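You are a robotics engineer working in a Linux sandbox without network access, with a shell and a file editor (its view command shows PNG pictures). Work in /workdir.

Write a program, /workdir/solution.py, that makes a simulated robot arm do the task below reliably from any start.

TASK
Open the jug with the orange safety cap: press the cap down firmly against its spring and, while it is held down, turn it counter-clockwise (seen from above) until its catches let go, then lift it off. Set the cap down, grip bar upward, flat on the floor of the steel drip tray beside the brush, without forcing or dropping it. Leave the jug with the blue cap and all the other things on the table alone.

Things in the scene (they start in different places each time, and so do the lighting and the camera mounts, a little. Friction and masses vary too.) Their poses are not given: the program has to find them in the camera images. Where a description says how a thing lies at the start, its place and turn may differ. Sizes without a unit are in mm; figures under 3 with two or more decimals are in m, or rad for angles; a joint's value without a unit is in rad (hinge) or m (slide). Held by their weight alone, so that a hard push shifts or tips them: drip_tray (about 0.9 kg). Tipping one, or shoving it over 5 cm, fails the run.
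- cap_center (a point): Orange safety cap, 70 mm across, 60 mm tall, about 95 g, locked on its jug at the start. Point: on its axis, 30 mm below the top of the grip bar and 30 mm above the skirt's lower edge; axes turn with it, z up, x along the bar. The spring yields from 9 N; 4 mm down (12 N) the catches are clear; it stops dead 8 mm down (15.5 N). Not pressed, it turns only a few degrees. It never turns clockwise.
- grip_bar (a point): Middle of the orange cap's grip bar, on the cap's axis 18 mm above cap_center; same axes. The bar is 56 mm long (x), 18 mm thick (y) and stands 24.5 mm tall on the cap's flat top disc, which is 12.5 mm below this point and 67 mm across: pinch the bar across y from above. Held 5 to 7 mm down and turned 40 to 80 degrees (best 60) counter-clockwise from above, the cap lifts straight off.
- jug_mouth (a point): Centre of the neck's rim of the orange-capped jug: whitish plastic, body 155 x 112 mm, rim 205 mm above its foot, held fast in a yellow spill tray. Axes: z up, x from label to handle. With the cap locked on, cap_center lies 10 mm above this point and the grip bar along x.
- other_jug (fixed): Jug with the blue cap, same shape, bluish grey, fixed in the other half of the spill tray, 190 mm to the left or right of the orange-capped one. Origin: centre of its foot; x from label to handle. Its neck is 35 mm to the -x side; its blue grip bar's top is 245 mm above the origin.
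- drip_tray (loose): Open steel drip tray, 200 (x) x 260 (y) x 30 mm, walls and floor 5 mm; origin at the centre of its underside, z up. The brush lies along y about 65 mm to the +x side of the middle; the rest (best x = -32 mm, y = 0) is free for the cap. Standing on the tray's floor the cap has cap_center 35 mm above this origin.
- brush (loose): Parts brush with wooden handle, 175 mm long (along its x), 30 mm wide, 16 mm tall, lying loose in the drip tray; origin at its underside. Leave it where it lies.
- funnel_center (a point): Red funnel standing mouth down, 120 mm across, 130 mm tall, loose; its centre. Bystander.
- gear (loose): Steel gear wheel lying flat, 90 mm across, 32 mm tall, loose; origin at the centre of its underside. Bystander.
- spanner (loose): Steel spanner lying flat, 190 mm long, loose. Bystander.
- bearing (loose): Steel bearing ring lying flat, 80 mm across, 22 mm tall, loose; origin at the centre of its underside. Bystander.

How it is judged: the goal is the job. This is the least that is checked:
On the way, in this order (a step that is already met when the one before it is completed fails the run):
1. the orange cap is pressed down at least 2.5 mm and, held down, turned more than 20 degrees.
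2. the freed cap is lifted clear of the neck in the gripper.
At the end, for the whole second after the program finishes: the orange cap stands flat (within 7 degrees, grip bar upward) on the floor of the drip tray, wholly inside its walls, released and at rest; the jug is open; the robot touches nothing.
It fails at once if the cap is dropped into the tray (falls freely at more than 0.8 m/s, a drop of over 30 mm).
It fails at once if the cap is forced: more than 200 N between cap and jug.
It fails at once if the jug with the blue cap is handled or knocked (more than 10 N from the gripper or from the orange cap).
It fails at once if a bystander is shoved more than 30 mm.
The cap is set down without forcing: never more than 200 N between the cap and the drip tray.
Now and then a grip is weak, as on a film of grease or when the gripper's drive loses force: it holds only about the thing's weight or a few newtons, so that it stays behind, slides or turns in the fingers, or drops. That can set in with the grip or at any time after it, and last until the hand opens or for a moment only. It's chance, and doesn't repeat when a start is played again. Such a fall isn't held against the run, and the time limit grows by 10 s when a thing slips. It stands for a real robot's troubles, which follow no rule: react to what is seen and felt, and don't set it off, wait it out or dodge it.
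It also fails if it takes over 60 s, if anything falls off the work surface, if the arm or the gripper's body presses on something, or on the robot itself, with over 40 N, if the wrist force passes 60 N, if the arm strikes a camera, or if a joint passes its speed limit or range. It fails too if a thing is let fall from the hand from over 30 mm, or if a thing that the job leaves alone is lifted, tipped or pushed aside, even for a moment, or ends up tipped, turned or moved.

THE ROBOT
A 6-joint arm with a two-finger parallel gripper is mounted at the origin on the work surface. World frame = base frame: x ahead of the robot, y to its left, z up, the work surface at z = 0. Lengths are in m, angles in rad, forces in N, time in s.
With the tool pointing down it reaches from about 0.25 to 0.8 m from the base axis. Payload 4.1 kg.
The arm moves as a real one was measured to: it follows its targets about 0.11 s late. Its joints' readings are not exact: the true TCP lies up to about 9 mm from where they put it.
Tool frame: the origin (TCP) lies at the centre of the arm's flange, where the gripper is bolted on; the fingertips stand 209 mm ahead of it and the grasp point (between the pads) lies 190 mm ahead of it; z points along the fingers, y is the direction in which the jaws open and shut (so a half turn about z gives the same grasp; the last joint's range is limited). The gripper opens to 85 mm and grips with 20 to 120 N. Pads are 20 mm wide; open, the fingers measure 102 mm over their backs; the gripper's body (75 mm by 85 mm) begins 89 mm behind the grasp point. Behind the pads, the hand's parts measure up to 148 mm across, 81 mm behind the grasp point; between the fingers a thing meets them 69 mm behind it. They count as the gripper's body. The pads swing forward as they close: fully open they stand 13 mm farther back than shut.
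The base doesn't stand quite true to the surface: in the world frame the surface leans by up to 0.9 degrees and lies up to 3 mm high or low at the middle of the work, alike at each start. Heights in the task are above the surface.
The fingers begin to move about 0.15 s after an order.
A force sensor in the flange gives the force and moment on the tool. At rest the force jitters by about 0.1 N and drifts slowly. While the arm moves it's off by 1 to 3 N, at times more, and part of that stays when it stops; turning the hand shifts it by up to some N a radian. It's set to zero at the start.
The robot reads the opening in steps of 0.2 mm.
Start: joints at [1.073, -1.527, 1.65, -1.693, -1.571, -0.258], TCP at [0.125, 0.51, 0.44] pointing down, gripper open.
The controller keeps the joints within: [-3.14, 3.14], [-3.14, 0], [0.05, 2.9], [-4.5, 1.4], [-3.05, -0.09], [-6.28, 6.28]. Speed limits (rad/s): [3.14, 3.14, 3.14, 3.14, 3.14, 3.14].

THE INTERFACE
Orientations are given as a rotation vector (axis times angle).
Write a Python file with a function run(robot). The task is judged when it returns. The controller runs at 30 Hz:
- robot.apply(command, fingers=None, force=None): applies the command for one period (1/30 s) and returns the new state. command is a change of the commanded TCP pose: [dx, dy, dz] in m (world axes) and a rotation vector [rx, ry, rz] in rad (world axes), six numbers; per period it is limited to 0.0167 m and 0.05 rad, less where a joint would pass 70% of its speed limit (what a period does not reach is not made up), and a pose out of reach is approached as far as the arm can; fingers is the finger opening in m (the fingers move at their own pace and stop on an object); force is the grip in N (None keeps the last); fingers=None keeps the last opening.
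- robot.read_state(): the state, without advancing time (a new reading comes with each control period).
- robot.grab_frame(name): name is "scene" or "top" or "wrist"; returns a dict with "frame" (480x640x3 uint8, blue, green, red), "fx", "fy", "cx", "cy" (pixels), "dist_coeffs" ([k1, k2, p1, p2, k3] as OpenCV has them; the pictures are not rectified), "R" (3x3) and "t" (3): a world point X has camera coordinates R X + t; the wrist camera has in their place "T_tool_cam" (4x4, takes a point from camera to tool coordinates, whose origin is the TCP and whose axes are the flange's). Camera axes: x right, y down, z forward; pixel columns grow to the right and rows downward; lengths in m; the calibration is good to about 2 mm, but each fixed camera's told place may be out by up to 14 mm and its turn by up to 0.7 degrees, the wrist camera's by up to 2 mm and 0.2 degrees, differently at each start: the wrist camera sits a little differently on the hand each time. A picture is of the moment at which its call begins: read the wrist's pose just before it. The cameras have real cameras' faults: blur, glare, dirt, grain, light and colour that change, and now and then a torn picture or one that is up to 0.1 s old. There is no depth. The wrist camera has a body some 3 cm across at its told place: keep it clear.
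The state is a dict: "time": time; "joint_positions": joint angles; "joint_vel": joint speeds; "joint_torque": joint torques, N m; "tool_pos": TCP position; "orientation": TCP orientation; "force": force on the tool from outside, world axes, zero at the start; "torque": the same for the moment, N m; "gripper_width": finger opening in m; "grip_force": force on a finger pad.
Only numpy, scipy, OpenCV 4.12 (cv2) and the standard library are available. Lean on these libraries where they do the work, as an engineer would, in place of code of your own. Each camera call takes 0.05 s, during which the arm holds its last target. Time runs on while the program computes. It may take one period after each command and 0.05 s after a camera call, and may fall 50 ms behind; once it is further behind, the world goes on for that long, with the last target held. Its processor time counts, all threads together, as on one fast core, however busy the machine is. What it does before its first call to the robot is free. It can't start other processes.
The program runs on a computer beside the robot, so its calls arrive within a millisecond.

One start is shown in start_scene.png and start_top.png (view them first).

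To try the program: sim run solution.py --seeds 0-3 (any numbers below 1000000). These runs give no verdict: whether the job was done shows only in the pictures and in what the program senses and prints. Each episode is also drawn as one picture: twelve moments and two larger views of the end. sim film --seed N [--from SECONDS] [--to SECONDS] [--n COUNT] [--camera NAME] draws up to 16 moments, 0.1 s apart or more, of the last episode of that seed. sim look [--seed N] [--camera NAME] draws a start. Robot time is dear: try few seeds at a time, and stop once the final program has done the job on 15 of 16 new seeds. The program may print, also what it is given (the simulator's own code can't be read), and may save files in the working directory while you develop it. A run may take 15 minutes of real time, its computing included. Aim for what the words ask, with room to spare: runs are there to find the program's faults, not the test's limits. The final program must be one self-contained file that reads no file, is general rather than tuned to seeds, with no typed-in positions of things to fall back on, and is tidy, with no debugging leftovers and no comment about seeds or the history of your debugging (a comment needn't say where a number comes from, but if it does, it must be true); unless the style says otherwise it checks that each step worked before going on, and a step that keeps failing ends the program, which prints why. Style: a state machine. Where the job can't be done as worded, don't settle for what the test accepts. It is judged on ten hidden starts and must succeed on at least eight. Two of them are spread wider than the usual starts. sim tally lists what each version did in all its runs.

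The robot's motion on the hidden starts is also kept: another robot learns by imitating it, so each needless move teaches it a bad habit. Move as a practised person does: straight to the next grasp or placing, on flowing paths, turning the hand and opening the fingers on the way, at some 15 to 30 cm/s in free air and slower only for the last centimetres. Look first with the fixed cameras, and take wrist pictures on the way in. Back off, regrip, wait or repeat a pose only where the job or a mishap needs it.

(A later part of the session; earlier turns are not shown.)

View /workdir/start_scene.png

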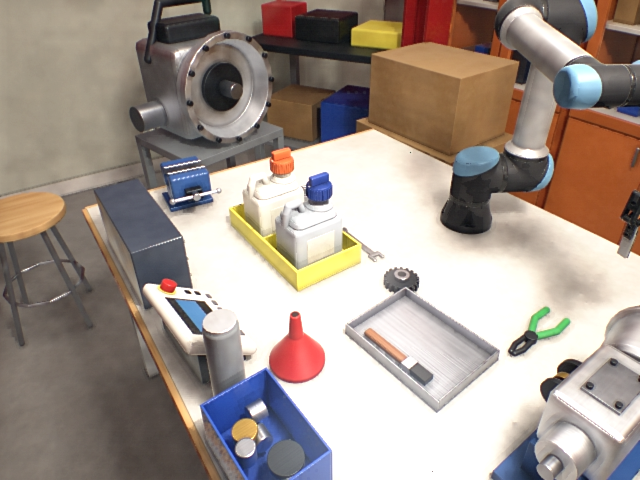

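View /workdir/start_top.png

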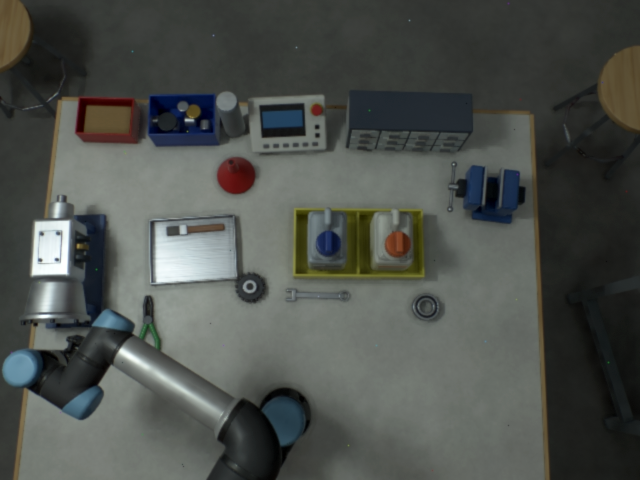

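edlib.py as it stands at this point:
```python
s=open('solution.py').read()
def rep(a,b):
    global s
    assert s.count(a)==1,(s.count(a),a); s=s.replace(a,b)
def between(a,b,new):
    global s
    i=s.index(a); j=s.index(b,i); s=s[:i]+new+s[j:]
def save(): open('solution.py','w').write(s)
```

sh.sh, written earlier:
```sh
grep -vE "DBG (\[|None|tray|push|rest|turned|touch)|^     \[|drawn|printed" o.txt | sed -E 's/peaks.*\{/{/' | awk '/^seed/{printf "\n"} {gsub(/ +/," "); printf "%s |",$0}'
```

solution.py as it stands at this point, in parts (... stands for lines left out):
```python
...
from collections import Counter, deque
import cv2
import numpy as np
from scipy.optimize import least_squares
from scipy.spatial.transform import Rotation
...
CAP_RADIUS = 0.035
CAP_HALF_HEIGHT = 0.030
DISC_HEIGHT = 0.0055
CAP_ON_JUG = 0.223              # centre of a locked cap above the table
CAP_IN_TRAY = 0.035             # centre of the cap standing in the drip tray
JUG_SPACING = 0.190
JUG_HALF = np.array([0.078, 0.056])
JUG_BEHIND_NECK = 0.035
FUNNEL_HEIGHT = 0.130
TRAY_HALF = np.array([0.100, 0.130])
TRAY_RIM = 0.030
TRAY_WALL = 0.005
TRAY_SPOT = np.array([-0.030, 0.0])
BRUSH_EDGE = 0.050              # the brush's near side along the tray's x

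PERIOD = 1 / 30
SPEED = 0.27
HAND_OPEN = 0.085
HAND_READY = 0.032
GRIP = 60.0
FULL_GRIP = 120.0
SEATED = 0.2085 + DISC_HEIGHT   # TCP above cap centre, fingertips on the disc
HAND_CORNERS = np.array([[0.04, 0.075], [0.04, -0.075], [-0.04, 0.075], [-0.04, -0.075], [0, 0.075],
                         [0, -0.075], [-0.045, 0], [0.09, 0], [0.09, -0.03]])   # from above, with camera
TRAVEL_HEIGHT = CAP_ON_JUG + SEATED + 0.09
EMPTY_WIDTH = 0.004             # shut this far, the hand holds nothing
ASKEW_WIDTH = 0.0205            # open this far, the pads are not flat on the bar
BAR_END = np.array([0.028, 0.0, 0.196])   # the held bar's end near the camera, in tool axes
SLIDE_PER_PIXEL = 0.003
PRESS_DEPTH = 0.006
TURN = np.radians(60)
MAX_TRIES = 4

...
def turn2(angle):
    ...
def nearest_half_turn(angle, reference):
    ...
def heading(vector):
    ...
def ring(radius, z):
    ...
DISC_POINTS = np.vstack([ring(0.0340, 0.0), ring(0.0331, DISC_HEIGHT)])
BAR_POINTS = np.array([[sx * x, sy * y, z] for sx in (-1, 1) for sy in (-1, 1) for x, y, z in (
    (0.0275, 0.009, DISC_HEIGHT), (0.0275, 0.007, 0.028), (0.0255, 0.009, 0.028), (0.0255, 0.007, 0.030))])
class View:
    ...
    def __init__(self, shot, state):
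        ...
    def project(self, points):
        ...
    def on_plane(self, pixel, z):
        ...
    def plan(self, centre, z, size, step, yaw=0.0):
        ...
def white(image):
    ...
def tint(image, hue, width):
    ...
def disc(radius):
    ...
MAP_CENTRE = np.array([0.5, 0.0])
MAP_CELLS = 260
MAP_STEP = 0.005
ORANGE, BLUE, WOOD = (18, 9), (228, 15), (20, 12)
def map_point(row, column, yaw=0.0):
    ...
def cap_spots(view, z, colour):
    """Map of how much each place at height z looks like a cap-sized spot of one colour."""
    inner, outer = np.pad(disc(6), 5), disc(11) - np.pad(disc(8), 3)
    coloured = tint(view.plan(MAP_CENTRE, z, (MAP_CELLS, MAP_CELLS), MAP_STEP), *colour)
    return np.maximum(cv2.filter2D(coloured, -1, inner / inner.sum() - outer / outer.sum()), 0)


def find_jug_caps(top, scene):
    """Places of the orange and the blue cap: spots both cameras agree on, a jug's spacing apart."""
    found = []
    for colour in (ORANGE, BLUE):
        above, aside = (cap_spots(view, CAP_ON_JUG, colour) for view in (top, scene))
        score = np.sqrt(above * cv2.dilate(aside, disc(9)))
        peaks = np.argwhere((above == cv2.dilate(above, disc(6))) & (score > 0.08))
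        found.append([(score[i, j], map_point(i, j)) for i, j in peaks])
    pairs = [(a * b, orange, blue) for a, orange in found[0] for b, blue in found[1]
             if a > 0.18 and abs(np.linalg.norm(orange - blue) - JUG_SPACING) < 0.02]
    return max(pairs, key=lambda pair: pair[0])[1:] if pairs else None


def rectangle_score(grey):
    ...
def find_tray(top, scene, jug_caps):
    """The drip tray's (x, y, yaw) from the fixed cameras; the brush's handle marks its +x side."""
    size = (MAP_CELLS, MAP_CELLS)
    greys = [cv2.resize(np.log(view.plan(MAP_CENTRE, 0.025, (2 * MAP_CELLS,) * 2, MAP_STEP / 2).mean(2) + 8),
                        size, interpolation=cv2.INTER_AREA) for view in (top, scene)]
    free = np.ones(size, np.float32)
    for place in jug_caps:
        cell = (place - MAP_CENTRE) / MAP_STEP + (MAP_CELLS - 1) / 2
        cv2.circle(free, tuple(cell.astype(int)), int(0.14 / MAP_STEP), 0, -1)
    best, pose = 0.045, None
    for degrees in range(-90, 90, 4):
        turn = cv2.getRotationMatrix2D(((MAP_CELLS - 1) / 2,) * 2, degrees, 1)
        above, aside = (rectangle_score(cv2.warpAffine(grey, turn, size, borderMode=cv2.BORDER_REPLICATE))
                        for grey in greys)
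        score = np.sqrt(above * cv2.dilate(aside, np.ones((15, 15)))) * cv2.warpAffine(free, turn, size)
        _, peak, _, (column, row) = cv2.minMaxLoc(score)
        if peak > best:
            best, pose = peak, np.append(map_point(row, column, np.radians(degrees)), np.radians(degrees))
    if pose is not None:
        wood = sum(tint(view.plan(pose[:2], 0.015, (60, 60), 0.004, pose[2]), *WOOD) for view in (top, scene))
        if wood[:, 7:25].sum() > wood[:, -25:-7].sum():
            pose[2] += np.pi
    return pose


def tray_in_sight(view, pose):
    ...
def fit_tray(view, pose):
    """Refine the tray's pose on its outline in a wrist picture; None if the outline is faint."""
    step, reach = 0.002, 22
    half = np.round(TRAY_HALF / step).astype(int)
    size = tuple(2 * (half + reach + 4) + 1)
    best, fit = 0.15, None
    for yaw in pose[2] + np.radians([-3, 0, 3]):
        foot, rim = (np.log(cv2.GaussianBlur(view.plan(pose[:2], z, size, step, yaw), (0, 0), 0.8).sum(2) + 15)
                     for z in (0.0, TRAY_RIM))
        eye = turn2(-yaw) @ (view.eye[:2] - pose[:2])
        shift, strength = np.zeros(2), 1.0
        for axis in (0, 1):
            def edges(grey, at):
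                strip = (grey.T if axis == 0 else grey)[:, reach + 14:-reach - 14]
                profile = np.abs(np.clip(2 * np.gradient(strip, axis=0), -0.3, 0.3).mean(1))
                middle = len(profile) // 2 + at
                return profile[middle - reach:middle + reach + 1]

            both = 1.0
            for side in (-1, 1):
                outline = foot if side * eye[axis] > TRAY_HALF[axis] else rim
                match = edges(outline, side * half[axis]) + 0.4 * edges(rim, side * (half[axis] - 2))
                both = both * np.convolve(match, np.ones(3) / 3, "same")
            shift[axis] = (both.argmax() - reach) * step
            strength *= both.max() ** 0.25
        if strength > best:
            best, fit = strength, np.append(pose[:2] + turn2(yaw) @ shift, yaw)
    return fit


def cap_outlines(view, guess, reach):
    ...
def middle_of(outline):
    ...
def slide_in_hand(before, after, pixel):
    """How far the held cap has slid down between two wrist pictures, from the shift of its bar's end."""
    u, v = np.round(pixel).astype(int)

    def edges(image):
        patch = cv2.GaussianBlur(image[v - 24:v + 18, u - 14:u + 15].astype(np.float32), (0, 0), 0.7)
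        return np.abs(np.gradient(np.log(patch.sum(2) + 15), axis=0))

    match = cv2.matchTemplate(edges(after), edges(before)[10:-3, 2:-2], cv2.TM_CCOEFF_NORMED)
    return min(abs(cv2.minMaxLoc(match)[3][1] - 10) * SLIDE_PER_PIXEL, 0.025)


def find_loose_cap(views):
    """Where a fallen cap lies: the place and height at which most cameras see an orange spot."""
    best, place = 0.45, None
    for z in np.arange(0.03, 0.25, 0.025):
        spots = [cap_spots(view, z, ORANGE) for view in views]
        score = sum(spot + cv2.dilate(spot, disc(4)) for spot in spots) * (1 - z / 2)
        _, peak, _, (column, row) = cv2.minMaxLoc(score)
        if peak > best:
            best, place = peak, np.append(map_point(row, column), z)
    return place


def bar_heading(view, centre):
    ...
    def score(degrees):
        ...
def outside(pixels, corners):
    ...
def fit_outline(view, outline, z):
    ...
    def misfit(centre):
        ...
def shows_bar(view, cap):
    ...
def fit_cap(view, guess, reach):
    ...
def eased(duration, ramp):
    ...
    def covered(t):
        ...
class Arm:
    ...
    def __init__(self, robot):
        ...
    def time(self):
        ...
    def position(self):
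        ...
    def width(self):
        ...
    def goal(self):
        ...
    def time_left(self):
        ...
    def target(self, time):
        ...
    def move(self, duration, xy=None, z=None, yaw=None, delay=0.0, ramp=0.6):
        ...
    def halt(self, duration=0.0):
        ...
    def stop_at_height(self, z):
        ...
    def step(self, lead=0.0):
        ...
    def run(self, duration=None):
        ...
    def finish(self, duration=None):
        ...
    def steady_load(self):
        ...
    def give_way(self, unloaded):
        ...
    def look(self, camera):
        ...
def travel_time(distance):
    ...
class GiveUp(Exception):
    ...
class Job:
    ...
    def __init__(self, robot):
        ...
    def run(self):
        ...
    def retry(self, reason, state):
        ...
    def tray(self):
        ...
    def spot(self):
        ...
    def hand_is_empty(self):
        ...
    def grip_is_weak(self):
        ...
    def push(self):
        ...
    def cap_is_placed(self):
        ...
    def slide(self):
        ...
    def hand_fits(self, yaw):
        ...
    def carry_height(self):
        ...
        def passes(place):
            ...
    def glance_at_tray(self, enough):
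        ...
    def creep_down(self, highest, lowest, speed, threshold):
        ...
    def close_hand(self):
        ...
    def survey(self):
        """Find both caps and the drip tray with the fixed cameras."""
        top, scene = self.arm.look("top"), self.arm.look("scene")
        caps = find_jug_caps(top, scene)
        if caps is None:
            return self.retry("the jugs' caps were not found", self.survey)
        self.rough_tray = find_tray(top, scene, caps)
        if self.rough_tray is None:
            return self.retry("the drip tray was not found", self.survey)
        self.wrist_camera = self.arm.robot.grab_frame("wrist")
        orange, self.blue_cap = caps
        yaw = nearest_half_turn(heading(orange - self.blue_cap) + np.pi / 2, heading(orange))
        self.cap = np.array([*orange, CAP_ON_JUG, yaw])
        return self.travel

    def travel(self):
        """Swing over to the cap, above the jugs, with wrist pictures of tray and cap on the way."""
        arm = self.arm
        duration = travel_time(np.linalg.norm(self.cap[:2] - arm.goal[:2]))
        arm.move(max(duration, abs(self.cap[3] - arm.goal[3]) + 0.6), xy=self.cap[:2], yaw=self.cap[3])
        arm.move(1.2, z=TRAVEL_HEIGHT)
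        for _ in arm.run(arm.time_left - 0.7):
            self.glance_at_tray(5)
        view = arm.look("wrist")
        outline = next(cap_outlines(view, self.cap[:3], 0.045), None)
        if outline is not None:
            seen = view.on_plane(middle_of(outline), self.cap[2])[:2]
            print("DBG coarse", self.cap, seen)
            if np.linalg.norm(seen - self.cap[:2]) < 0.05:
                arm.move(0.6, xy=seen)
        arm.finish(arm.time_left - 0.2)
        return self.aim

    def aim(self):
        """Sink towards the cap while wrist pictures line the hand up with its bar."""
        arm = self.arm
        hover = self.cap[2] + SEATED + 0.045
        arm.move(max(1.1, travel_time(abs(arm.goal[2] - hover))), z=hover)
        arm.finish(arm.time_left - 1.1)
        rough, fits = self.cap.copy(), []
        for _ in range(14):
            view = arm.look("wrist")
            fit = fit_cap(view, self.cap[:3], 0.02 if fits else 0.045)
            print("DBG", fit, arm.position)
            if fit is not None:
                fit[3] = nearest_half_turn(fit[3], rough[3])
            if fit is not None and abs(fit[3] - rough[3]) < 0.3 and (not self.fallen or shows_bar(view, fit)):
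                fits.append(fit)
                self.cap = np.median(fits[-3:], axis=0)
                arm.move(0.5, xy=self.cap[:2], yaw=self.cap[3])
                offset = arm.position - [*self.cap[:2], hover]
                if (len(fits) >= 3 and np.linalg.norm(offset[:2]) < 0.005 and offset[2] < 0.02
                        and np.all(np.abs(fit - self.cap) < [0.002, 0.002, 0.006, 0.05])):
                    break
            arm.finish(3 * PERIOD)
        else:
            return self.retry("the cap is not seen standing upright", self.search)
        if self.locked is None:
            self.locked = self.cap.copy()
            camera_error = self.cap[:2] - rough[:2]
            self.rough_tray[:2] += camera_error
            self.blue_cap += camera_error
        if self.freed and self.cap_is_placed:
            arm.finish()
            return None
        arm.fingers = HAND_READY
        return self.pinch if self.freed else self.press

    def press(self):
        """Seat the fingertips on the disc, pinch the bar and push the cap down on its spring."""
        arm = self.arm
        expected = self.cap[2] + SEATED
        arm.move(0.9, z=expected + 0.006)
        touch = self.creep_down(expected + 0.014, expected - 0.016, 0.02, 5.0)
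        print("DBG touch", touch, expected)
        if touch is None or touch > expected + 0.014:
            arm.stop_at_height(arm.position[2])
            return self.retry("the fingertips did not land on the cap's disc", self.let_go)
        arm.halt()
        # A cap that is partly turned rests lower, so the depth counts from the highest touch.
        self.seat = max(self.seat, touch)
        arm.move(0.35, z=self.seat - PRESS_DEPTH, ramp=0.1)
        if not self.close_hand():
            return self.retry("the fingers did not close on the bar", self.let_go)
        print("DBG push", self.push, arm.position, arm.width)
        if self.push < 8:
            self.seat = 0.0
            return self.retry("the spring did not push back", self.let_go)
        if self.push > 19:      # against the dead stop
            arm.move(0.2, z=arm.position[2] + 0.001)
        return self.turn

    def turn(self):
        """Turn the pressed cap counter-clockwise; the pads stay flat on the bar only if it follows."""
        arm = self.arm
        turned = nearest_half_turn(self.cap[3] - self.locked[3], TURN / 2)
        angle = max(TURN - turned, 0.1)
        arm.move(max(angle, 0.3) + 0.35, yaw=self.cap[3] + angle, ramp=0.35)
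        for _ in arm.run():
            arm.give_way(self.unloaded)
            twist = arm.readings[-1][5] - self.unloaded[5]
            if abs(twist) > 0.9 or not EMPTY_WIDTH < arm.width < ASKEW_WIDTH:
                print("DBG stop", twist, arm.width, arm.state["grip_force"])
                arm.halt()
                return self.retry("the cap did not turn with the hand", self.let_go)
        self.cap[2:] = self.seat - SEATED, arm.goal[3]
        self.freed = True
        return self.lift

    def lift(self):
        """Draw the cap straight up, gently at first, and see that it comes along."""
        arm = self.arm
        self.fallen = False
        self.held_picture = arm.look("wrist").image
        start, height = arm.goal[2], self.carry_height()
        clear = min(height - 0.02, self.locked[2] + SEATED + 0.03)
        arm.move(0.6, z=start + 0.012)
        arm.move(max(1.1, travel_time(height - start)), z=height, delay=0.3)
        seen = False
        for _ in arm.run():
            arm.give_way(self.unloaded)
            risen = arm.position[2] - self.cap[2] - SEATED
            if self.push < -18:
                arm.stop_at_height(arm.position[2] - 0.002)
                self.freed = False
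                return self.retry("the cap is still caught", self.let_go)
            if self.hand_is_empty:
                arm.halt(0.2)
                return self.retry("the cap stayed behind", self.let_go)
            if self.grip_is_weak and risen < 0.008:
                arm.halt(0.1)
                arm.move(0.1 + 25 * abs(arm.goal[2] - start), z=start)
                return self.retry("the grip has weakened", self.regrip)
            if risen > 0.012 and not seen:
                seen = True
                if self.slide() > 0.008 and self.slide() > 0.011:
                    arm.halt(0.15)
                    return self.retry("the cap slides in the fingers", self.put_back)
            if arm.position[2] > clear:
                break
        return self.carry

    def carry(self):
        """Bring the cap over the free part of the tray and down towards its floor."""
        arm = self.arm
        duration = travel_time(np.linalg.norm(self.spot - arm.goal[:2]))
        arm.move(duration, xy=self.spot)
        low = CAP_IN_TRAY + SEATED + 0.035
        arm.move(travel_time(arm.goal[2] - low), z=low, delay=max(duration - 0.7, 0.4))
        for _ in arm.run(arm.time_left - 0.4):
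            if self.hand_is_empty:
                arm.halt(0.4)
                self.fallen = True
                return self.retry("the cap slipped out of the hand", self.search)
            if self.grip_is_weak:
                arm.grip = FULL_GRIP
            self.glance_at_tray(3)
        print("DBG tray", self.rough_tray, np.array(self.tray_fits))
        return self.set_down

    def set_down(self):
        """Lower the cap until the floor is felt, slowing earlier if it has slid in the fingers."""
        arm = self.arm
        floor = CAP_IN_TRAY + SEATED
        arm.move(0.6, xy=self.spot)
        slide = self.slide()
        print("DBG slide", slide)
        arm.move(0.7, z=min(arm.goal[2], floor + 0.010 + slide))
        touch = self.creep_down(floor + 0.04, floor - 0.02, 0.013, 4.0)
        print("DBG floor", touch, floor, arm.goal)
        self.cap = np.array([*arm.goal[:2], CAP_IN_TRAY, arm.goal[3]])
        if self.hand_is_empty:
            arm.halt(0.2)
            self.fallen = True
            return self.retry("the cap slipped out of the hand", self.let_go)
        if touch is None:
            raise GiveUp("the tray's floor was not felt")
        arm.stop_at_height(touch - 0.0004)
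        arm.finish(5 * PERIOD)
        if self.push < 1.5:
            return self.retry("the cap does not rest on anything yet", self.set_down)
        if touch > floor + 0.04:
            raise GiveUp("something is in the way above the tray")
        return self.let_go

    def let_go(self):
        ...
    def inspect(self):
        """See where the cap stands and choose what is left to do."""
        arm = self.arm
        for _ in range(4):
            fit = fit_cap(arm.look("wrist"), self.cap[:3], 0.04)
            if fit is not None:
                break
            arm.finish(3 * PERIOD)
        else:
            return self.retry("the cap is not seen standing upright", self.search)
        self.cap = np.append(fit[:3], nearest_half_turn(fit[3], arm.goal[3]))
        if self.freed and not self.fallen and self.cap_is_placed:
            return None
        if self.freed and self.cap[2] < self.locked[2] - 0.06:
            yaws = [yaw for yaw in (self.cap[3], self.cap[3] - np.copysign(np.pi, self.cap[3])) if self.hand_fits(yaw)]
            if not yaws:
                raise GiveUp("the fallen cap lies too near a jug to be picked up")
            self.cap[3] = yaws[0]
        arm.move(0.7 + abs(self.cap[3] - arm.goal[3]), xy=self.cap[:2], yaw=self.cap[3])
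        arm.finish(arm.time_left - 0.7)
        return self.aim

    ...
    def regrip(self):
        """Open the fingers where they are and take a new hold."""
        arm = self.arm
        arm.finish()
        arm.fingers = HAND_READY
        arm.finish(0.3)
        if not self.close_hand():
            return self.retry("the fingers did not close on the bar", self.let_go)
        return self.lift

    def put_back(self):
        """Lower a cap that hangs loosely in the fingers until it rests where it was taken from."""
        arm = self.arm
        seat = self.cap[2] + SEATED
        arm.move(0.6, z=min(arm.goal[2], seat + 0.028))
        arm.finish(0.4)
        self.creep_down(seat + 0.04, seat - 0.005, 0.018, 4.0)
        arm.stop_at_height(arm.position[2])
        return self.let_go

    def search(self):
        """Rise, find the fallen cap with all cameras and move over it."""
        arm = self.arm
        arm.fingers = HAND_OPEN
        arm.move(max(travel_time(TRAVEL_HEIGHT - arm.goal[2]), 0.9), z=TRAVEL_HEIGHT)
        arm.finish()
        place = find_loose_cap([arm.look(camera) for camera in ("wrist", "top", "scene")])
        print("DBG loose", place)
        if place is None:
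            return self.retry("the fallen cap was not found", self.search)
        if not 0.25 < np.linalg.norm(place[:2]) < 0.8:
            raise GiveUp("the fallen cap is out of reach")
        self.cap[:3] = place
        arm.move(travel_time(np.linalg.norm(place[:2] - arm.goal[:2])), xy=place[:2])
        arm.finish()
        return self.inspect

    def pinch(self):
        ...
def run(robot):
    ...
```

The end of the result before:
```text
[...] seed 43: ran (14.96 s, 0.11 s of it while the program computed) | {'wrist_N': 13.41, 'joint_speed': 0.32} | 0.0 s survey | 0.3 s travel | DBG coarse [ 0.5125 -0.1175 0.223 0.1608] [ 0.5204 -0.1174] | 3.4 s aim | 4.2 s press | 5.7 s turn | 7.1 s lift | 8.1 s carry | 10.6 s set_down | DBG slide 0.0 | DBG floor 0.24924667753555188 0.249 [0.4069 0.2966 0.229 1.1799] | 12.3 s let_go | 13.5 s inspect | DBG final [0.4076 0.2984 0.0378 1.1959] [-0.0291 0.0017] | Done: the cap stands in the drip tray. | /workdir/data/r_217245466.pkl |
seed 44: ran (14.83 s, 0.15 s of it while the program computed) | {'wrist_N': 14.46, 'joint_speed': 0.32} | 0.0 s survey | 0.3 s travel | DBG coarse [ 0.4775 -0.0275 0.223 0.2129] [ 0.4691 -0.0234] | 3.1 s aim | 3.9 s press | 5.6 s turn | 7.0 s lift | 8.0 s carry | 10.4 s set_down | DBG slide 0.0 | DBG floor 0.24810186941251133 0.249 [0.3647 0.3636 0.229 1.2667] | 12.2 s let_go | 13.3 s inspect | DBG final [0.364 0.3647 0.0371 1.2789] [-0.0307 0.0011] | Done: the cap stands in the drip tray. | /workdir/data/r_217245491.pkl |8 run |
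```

```bash
cd /workdir; cat > m8.py <<'E'
import pickle,sys,cv2,glob,numpy as np
from solution import *
r=[]
F=sorted(glob.glob('data/r_*'))[-20:]
for f in F:
    d=pickle.load(open(f,'rb')); p=d['pics'][-3]; v=View(p[1],p[2])
    c=v.plan(p[2]['tool_pos'][:2],.02,(300,300),.0012); r.append(np.clip(c*240/np.percentile(c,99),0,255).astype(np.uint8))
im=np.vstack([np.hstack(r[i:i+5]) for i in range(0,20,5)])
pl=np.full((500,1500,3),255,np.uint8)
for f,o in((F[-1],240),(F[-2],490)):
    L=pickle.load(open(f,'rb'))['log']; t=np.array([l[0]['time'] for l in L]); P=np.array([l[0]['tool_pos'] for l in L]); sp=np.linalg.norm(np.diff(P,axis=0),axis=1)/np.diff(t)
    cv2.polylines(pl,[np.c_[t[1:]*100,o-sp*600].astype(np.int32)],0,(255,0,0)); cv2.polylines(pl,[np.c_[t*100,o-(P[:,2]-.24)*700].astype(np.int32)],0,(0,0,255)); cv2.line(pl,(0,o),(1500,o),(0,0,0))
cv2.imwrite('m.png',np.vstack([im,pl]))
E
python3 m8.py; grep -A5 "DBG tray" o.txt | grep -v " s "
```

View /workdir/m.png

```text
    DBG tray [ 0.4447  0.33   -0.1047] [[ 0.4347  0.3402 -0.1047]
     [ 0.4347  0.3402 -0.1047]
     [ 0.442   0.3334 -0.1047]]
    DBG slide 0.0
    DBG floor 0.2488828901476291 0.249 [0.4049 0.3433 0.229  1.1412]
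--
    DBG tray [ 0.4185  0.358  -0.1745] [[ 0.4106  0.3768 -0.1745]
     [ 0.4099  0.3728 -0.1745]
     [ 0.4205  0.3527 -0.1745]]
    DBG slide 0.0
    DBG floor 0.2484398262039945 0.249 [0.381  0.378  0.229  1.1075]
--
    DBG tray [0.5411 0.4015 0.0349] [[0.5363 0.422  0.0873]
     [0.5423 0.4225 0.0873]
     [0.549  0.4151 0.0873]]
    DBG slide 0.0
    DBG floor 0.2501267776894157 0.249 [0.5124 0.4194 0.229  0.9586]
--
    DBG tray [0.3759 0.372  0.1047] [[0.3628 0.3913 0.1047]
     [0.3652 0.3823 0.0524]
     [0.3659 0.3816 0.1047]
     [0.3768 0.3909 0.0524]
     [0.3794 0.3791 0.0524]]
--
    DBG tray [0.5311 0.3163 0.1047] [[0.5251 0.3343 0.0524]
     [0.5268 0.3331 0.1047]
     [0.5279 0.3281 0.1047]]
    DBG slide 0.0
    DBG floor 0.25025626552143365 0.249 [0.497  0.33   0.229  1.1886]
--
    DBG tray [0.506  0.3536 0.1047] [[0.491  0.359  0.0524]
     [0.4924 0.3546 0.1047]
     [0.4836 0.3466 0.0524]]
    DBG slide 0.0
    DBG floor 0.24966937523847935 0.249 [0.461  0.3531 0.229  1.1482]
--
    DBG tray [0.4284 0.2984 0.1047] [[0.4264 0.3035 0.1047]
     [0.4288 0.2997 0.1047]
     [0.4367 0.2997 0.0524]
     [0.4475 0.2936 0.1047]
     [0.4491 0.2923 0.0524]]
--
    DBG tray [ 0.3975  0.3476 -0.0349] [[ 0.3911  0.3625 -0.0349]
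     [ 0.3911  0.3625 -0.0349]
     [ 0.395   0.3604 -0.0349]
     [ 0.3952  0.3664 -0.0349]
     [ 0.3947  0.3504 -0.0349]]
```

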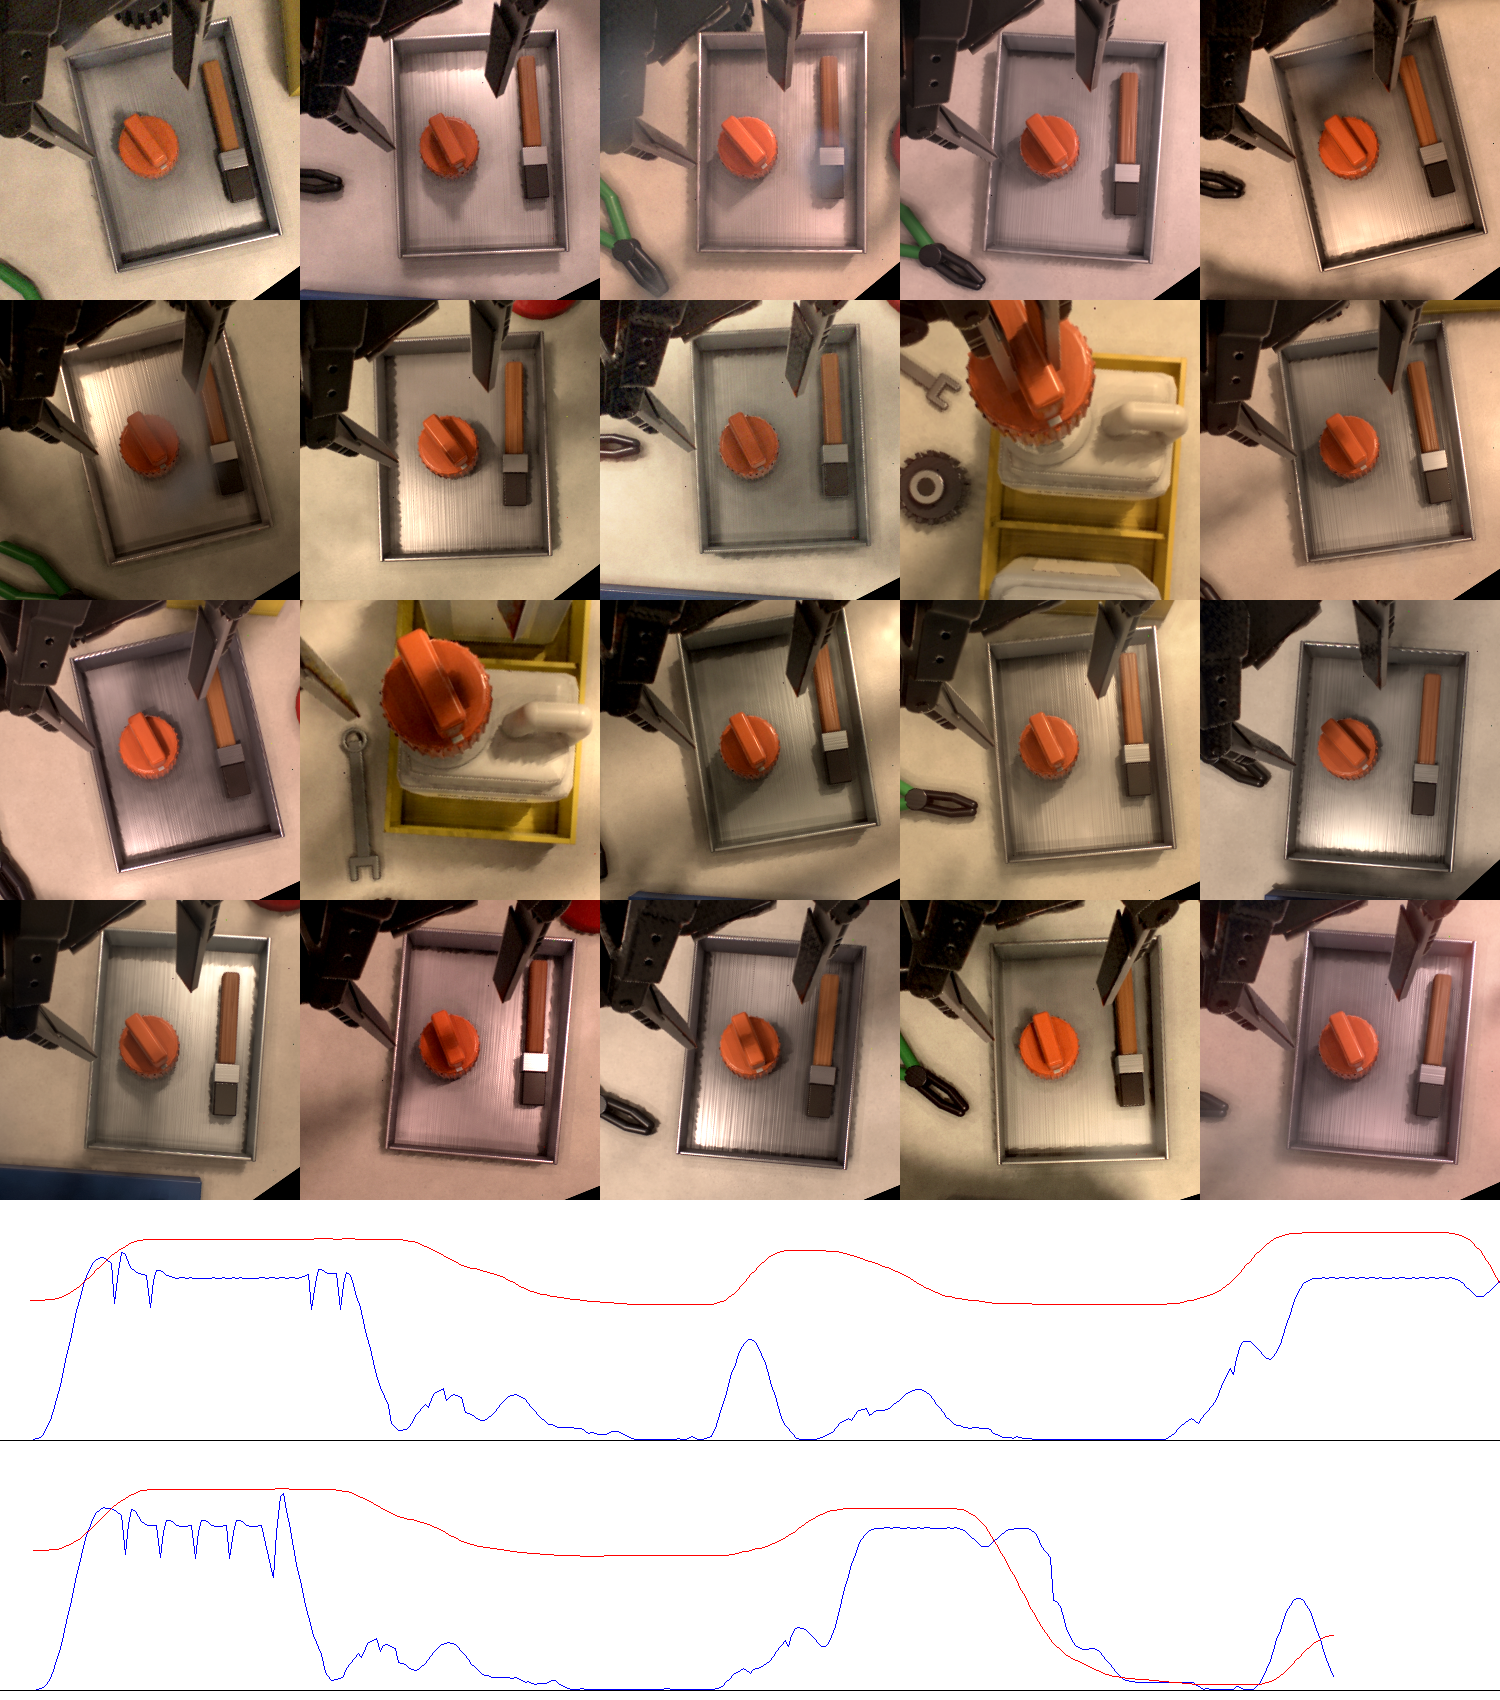

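```bash
cd /workdir; cat > ed9.py <<'E'
from edlib import *
import edlib,re
rep("TRAY_SPOT = np.array([-0.030, 0.0])","TRAY_SPOT = np.array([-0.026, 0.0])     # where the cap is put, in the tray's axes")
rep("cv2.dilate(aside, disc(9))","cv2.dilate(aside, disc(12))")
rep("np.ones((15, 15))","np.ones((25, 25))")
rep("step, reach = 0.002, 22","step, reach = 0.002, 26")
rep("self.cap[:2]) < 0.05:","self.cap[:2]) < 0.06:")
rep("TRAVEL_HEIGHT = CAP_ON_JUG + SEATED + 0.09\n","TRAVEL_HEIGHT = CAP_ON_JUG + SEATED + 0.09\nHOVER = SEATED + 0.045          # TCP above cap centre, fingertips well above the bar\n")
rep('''        arm.move(max(duration, abs(self.cap[3] - arm.goal[3]) + 0.6), xy=self.cap[:2], yaw=self.cap[3])
        arm.move(1.2, z=TRAVEL_HEIGHT)
        for _ in arm.run(arm.time_left - 0.7):
            self.glance_at_tray(5)
''','''        arm.move(max(duration, abs(self.cap[3] - arm.goal[3]) + 0.6), xy=self.cap[:2], yaw=self.cap[3])
        arm.move(1.2, z=TRAVEL_HEIGHT)
        for _ in arm.run(arm.time_left - 0.75):
            self.glance_at_tray(5)
        arm.move(1.5, z=self.cap[2] + HOVER)
''')
rep('''        arm.finish(arm.time_left - 0.2)
''','''        arm.finish(arm.time_left - 0.9)
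''')
between("        hover = self.cap[2] + SEATED + 0.045","        rough, fits","        hover = arm.goal[2]\n")
rep('''        arm.move(0.7 + abs(self.cap[3] - arm.goal[3]), xy=self.cap[:2], yaw=self.cap[3])
        arm.finish(arm.time_left - 0.7)
''','''        arm.move(0.6 + abs(self.cap[3] - arm.goal[3]), xy=self.cap[:2], yaw=self.cap[3])
        hover = self.cap[2] + HOVER
        arm.move(travel_time(arm.goal[2] - hover), z=hover, delay=arm.time_left - 0.6)
        arm.finish(arm.time_left - 0.6)
''')
rep("self.locked[2] + SEATED + 0.03)","self.locked[2] + SEATED + 0.023)")
rep('''                arm.halt()
                return self.retry("the cap did not turn with the hand", self.let_go)''','''                arm.halt(0.1)
                self.cap[3] = arm.goal[3]
                if self.grip_is_weak and not self.hand_is_empty:
                    return self.retry("the grip has weakened", self.regrip)
                return self.retry("the cap did not turn with the hand", self.let_go)''')
rep('''            return self.retry("the fingers did not close on the bar", self.let_go)
        return self.lift

    def put_back''','''            return self.retry("the fingers did not close on the bar", self.let_go)
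        return self.lift if self.freed else self.turn

    def put_back''')
between("        arm.move(0.6, z=min(arm.goal[2], seat + 0.028))","    def search",'''        arm.finish(0.25)
        if not self.hand_is_empty:
            arm.move(0.5, z=min(arm.goal[2], seat + 0.028))
            self.creep_down(seat + 0.04, seat - 0.005, 0.018, 4.0)
            arm.stop_at_height(arm.position[2])
        return self.let_go

''')
edlib.s=re.sub(r' *print\("DBG.*\n','',edlib.s)
save()
E
python3 ed9.py 2>&1 | tail -3 | cut -c1-300; cat > t15.py <<'E'
import pickle,glob,re
import numpy as np
src=open('solution.py').read().replace("        if peak > best:\n            best, pose","        L.append((peak,map_point(row, column, np.radians(degrees))))\n        if peak > best:\n            best, pose").replace("    return max(pairs,","    M.append(sorted([p[0] for p in pairs])[::-1][:2])\n    return max(pairs,")
G={'L':[],'M':[]}; exec(src,G); o=[]
for f in sorted(glob.glob('data/r_*')):
    d=pickle.load(open(f,'rb')); a,b=[G['View'](p[1],p[2]) for p in d['pics'][:2]]; G['L'].clear()
    c=G['find_jug_caps'](a,b); t=G['find_tray'](a,b,c); L=G['L']
    o.append('%.0f/%.0f %s'%(1e3*max(l[0] for l in L),1e3*max([l[0] for l in L if np.linalg.norm(l[1]-t[:2])>.05]),np.round(G['M'][-1],2)))
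print(' | '.join(o))
E
python3 t15.py
cat > inj2.py <<'E'

_ap=_R.apply
MODE=%r
def _inj(s,c,f=None,g=None):
    st=s.r.read_state(); z=st['tool_pos'][2]
    if not hasattr(s,'on'): s.on=False; s.done=False; s.t0=0
    if MODE=='stay':
        if not s.done and not s.on and st['gripper_width']<.016 and c[2]>1e-4: s.on=True; print('INJECT')
        if s.on and (f>0 or z>.463): s.on=False; s.done=True
    if MODE=='late':
        if not s.done and not s.on and st['gripper_width']<.016 and z<.30: s.on=True; s.t0=st['time']; print('INJECT',z)
        if s.on and st['time']>s.t0+.2: s.on=False; s.done=True
    st=_ap(s,c,.0195 if s.on else f,g)
    if s.on: st=dict(st,grip_force=60.)
    return st
_R.apply=_inj
E
for m in stay late; do (cat solution.py dbg.py; sed "s/%r/'$m'/" inj2.py) > dev_$m.py; done; sim run dev_stay.py --seeds 45-46 > o.txt; bash sh.sh; sim run dev_late.py --seeds 47-48 > o.txt; bash sh.sh
```

```text
70/42 [0.16] | 80/34 [0.25] | 78/34 [0.25] | 76/43 [0.27] | 79/38 [0.23] | 80/34 [0.25] | 79/34 [0.29] | 79/33 [0.31] | 77/33 [0.26] | 77/41 [0.28] | 79/34 [0.24 0.03] | 79/34 [0.3] | 78/35 [0.19] | 73/31 [0.22] | 78/33 [0.29] | 77/37 [0.21 0.07] | 79/45 [0.25] | 79/36 [0.05] | 70/38 [0.21 0.09] | 78/36 [0.26] | 79/52 [0.22 0.15] | 79/36 [0.24] | 79/34 [0.26 0.11] | 76/38 [0.27] | 79/36 [0.31 0.03] | 79/40 [0.35] | 72/41 [0.29] | 76/39 [0.14 0.05] | 76/38 [0.26] | 78/32 [0.27 0.06] | 72/32 [0.29] | 73/39 [0.26 0.03] | 78/34 [0.27] | 75/39 [0.31] | 76/41 [0.29] | 77/39 [0.19] | 74/36 [0.27] | 79/40 [0.22] | 76/42 [0.24] | 77/27 [0.11] | 77/27 [0.11] | 74/36 [0.27] | 71/31 [0.19] | 75/35 [0.13] | 77/32 [0.15] | 77/30 [0.3] | 77/36 [0.23] | 77/36 [0.26]

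seed 45: ran (19.58 s, 0.17 s of it while the program computed) | {'wrist_N': 13.79, 'joint_speed': 0.32} | 0.0 s survey | 0.3 s travel | 3.2 s aim | 3.6 s press | 5.0 s turn | 6.4 s lift | INJECT | the cap slides in the fingers | 7.3 s put_back | 7.7 s let_go | 8.8 s inspect | 9.1 s aim | 9.6 s pinch | 11.2 s lift | the grip has weakened | 11.4 s regrip | 12.2 s lift | 13.0 s carry | 15.2 s set_down | 16.9 s let_go | 18.1 s inspect | Done: the cap stands in the drip tray. | /workdir/data/r_217399145.pkl |
seed 46: ran (20.54 s, 0.17 s of it while the program computed) | {'wrist_N': 12.96, 'joint_speed': 0.32} | 0.0 s survey | 0.3 s travel | 4.4 s aim | 4.9 s press | 6.3 s turn | 7.7 s lift | INJECT | the cap slides in the fingers | 8.6 s put_back | 8.9 s let_go | 10.1 s inspect | 10.3 s aim | 10.8 s pinch | 12.5 s lift | 13.2 s carry | 16.3 s set_down | 17.9 s let_go | 19.0 s inspect | Done: the cap stands in the drip tray. | /workdir/data/r_217398842.pkl |2 run |
seed 47: ran (14.04 s, 0.06 s of it while the program computed) | {'wrist_N': 58.28, 'joint_speed': 0.32} | 0.0 s survey | 0.2 s travel | 3.4 s aim | 3.8 s press | 5.4 s turn | 6.8 s lift | 7.6 s carry | 10.6 s set_down | INJECT 0.2981126187650057 | 11.4 s let_go | 12.5 s inspect | Done: the cap stands in the drip tray. | /workdir/data/r_217428783.pkl |
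seed 48: stopped at 11.57 s: the force at the wrist passed 60 N (11.57 s, 0.07 s of it while the program computed) | {'wrist_N': 60.03, 'joint_speed': 0.32} | 0.0 s survey | 0.2 s travel | 3.9 s aim | 4.4 s press | 5.8 s turn | 7.2 s lift | 8.0 s carry | 10.9 s set_down | INJECT 0.29986568286438453 |2 run |
```

```bash
cd /workdir; cat > ed10.py <<'E'
from edlib import *
rep("low = CAP_IN_TRAY + SEATED + 0.035","low = CAP_IN_TRAY + SEATED + 0.027")
rep("for _ in arm.run(arm.time_left - 0.4):\n            if self.hand_is_empty","for _ in arm.run(arm.time_left - 0.25):\n            if self.hand_is_empty")
between('        """Lower the cap until the floor is felt,','        touch = self.creep_down(floor','''        """Lower the cap until the floor is felt, slowly over the whole height by which it may have slid."""
        arm = self.arm
        floor = CAP_IN_TRAY + SEATED
        if arm.goal[2] > floor + 0.008:
            arm.move((arm.goal[2] - floor - 0.008) / 0.024 + 0.3, xy=self.spot, z=floor + 0.008, ramp=0.3)
''')
rep("return min(abs(cv2.minMaxLoc(match)[3][1] - 10) * SLIDE_PER_PIXEL, 0.025)","return abs(cv2.minMaxLoc(match)[3][1] - 10) * SLIDE_PER_PIXEL")
save()
E
python3 ed10.py 2>&1 | tail -3 | cut -c1-300; cat > t16.py <<'E'
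import pickle,glob,re,cv2
import numpy as np
np.set_printoptions(precision=2,suppress=True)
src=open('solution.py').read().replace("    return max(pairs,","    M.append((pairs,found))\n    return max(pairs,")
G={'L':[],'M':[]}; exec(src,G); r=[]
for f in sorted(glob.glob('data/r_*')):
    d=pickle.load(open(f,'rb')); a,b=[G['View'](p[1],p[2]) for p in d['pics'][:2]]
    c=G['find_jug_caps'](a,b); p,fo=G['M'][-1]; p.sort(key=lambda x:-x[0])
    if p[0][0]<.135 or (len(p)>1 and p[1][0]>.4*p[0][0]):
        print(f,p[:2],[[(round(float(s),2),q) for s,q in k if s>.1] for k in fo]); r.append(np.vstack([a.image[100:330,150:550],b.image[100:330,100:500]]))
cv2.imwrite('m.png',np.hstack(r[:5]))
E
python3 t16.py; (cat solution.py dbg.py; sed "s/%r/'late'/" inj2.py) > dev_late.py;  sim run dev_late.py --seeds 47-48 > o.txt; bash sh.sh
```

View /workdir/m.png

```text
data/r_216156555.pkl [(np.float32(0.049461998), array([ 0.54, -0.17]), array([ 0.52, -0.36]))] [[(0.19, array([ 0.54, -0.17])), (0.14, array([0.82, 0.46]))], [(0.13, array([ 0.64, -0.53])), (0.26, array([ 0.52, -0.36])), (0.1, array([ 0.81, -0.26])), (0.13, array([ 0.81, -0.2 ])), (0.12, array([-0.03, -0.03])), (0.13, array([ 0.02, -0.01])), (0.28, array([0.84, 0.23])), (0.31, array([0.84, 0.35]))]]
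data/r_216164329.pkl [(np.float32(0.20654468), array([ 0.47, -0.26]), array([ 0.51, -0.08])), (np.float32(0.09472261), array([ 0.47, -0.26]), array([ 0.3 , -0.32]))] [[(0.52, array([ 0.47, -0.26]))], [(0.17, array([ 0.65, -0.59])), (0.15, array([ 0.57, -0.56])), (0.15, array([ 0.57, -0.52])), (0.15, array([ 0.66, -0.5 ])), (0.18, array([ 0.3 , -0.32])), (0.11, array([ 0.82, -0.28])), (0.11, array([ 0.82, -0.24])), (0.15, array([ 0.82, -0.18])), (0.1, array([ 0.87, -0.18])), (0.4, array([ 0.51, -0.08])), (0.14, array([-0.01, -0.01])), (0.16, array([0.04, 0.01])), (0.25, array([0.85, 0.25])), (0.47, array([0.85, 0.38])), (0.18, array([0.32, 0.51])), (0.18, array([0.4 , 0.52])), (0.2, array([0.49, 0.53]))]]
data/r_216198632.pkl [(np.float32(0.22375992), array([ 0.5 , -0.37]), array([ 0.63, -0.51])), (np.float32(0.14961617), array([ 0.5 , -0.37]), array([ 0.5 , -0.18]))] [[(0.67, array([ 0.5 , -0.37])), (0.12, array([0.82, 0.26])), (0.13, array([0.81, 0.26])), (0.12, array([0.82, 0.26])), (0.12, array([0.82, 0.26])), (0.1, array([0.83, 0.26])), (0.13, array([0.81, 0.27])), (0.13, array([0.82, 0.27])), (0.12, array([0.82, 0.27])), (0.11, array([0.83, 0.27])), (0.14, array([0.81, 0.27])), (0.13, array([0.82, 0.27])), (0.13, array([0.82, 0.27])), (0.12, array([0.83, 0.27])), (0.13, array([0.82, 0.28])), (0.13, array([0.82, 0.28]))], [(0.15, array([ 0.66, -0.65])), (0.11, array([ 0.57, -0.55])), (0.33, array([ 0.63, -0.51])), (0.11, array([ 0.88, -0.4 ])), (0.1, array([ 0.88, -0.35])), (0.15, array([ 0.82, -0.34])), (0.16, array([ 0.82, -0.2 ])), (0.12, array([ 0.88, -0.2 ])), (0.22, array([ 0.5 , -0.18])), (0.18, array([ 0.01, -0.05])), (0.19, array([ 0.04, -0.01])), (0.12, array([0.02, 0.08])), (0.12, array([-0.14,  0.13])), (0.21, array([0.85, 0.24])), (0.54, array([0.84, 0.36])), (0.1, array([0.89, 0.52]))]]
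data/r_216229422.pkl [(np.float32(0.2553314), array([ 0.55, -0.34]), array([ 0.54, -0.16])), (np.float32(0.11273469), array([ 0.55, -0.34]), array([ 0.62, -0.5 ]))] [[(0.54, array([ 0.55, -0.34])), (0.1, array([-0.15,  0.02])), (0.2, array([0.56, 0.3 ])), (0.17, array([0.81, 0.47])), (0.11, array([0.81, 0.55]))], [(0.15, array([ 0.61, -0.61])), (0.17, array([ 0.55, -0.54])), (0.21, array([ 0.62, -0.5 ])), (0.11, array([ 0.88, -0.36])), (0.13, array([ 0.31, -0.34])), (0.14, array([ 0.81, -0.29])), (0.15, array([ 0.82, -0.25])), (0.16, array([ 0.82, -0.19])), (0.1, array([ 0.88, -0.19])), (0.47, array([ 0.54, -0.16])), (0.17, array([-0.02, -0.02])), (0.16, array([ 0.81, -0.  ])), (0.14, array([0.03, 0.01])), (0.15, array([0.81, 0.05])), (0.11, array([0.75, 0.23])), (0.23, array([0.85, 0.24])), (0.5, array([0.85, 0.36])), (0.12, array([0.75, 0.37]))]]
data/r_216939363.pkl [(np.float32(0.108564176), array([ 0.46, -0.13]), array([ 0.47, -0.32]))] [[(0.34, array([ 0.46, -0.13]))], [(0.14, array([ 0.62, -0.59])), (0.14, array([ 0.57, -0.56])), (0.22, array([ 0.67, -0.5 ])), (0.22, array([ 0.63, -0.49])), (0.32, array([ 0.47, -0.32])), (0.12, array([ 0.  , -0.02])), (0.14, array([0.83, 0.02])), (0.12, array([0.82, 0.07])), (0.19, array([0.86, 0.26])), (0.12, array([0.77, 0.3 ])), (0.12, array([0.77, 0.38])), (0.34, array([0.86, 0.38])), (0.11, array([0.33, 0.52])), (0.12, array([0.41, 0.52])), (0.12, array([0.5 , 0.53]))]]
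data/r_217208472.pkl [(np.float32(0.108564176), array([ 0.46, -0.13]), array([ 0.47, -0.32]))] [[(0.34, array([ 0.46, -0.13]))], [(0.14, array([ 0.62, -0.59])), (0.14, array([ 0.57, -0.56])), (0.22, array([ 0.67, -0.5 ])), (0.22, array([ 0.63, -0.49])), (0.32, array([ 0.47, -0.32])), (0.12, array([ 0.  , -0.02])), (0.14, array([0.83, 0.02])), (0.12, array([0.82, 0.07])), (0.19, array([0.86, 0.26])), (0.12, array([0.77, 0.3 ])), (0.12, array([0.77, 0.38])), (0.34, array([0.86, 0.38])), (0.11, array([0.33, 0.52])), (0.12, array([0.41, 0.52])), (0.12, array([0.5 , 0.53]))]]
data/r_217212548.pkl [(np.float32(0.13064016), array([ 0.62, -0.09]), array([ 0.6 , -0.29]))] [[(0.52, array([ 0.62, -0.09])), (0.17, array([0.79, 0.47])), (0.15, array([0.79, 0.55]))], [(0.13, array([ 0.66, -0.61])), (0.16, array([ 0.57, -0.56])), (0.2, array([ 0.66, -0.52])), (0.16, array([ 0.62, -0.5 ])), (0.25, array([ 0.6 , -0.29])), (0.1, array([ 0.82, -0.28])), (0.17, array([ 0.83, -0.19])), (0.1, array([ 0.03, -0.03])), (0.1, array([0.04, 0.  ])), (0.25, array([0.85, 0.24])), (0.1, array([0.76, 0.37])), (0.48, array([0.85, 0.37])), (0.14, array([0.9 , 0.53]))]]

seed 47: ran (14.13 s, 0.1 s of it while the program computed) | {'wrist_N': 16.77, 'joint_speed': 0.32} | 0.0 s survey | 0.2 s travel | 3.4 s aim | 3.9 s press | 5.5 s turn | 6.9 s lift | 7.7 s carry | 10.8 s set_down | INJECT 0.29744453870324944 | 11.5 s let_go | 12.6 s inspect | Done: the cap stands in the drip tray. | /workdir/data/r_217488541.pkl |
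seed 48: ran (14.46 s, 0.09 s of it while the program computed) | {'wrist_N': 27.73, 'joint_speed': 0.32} | 0.0 s survey | 0.2 s travel | 3.9 s aim | 4.4 s press | 5.9 s turn | 7.3 s lift | 8.1 s carry | 11.2 s set_down | INJECT 0.2985934374222624 | 11.8 s let_go | 13.0 s inspect | Done: the cap stands in the drip tray. | /workdir/data/r_217488958.pkl |2 run |
```

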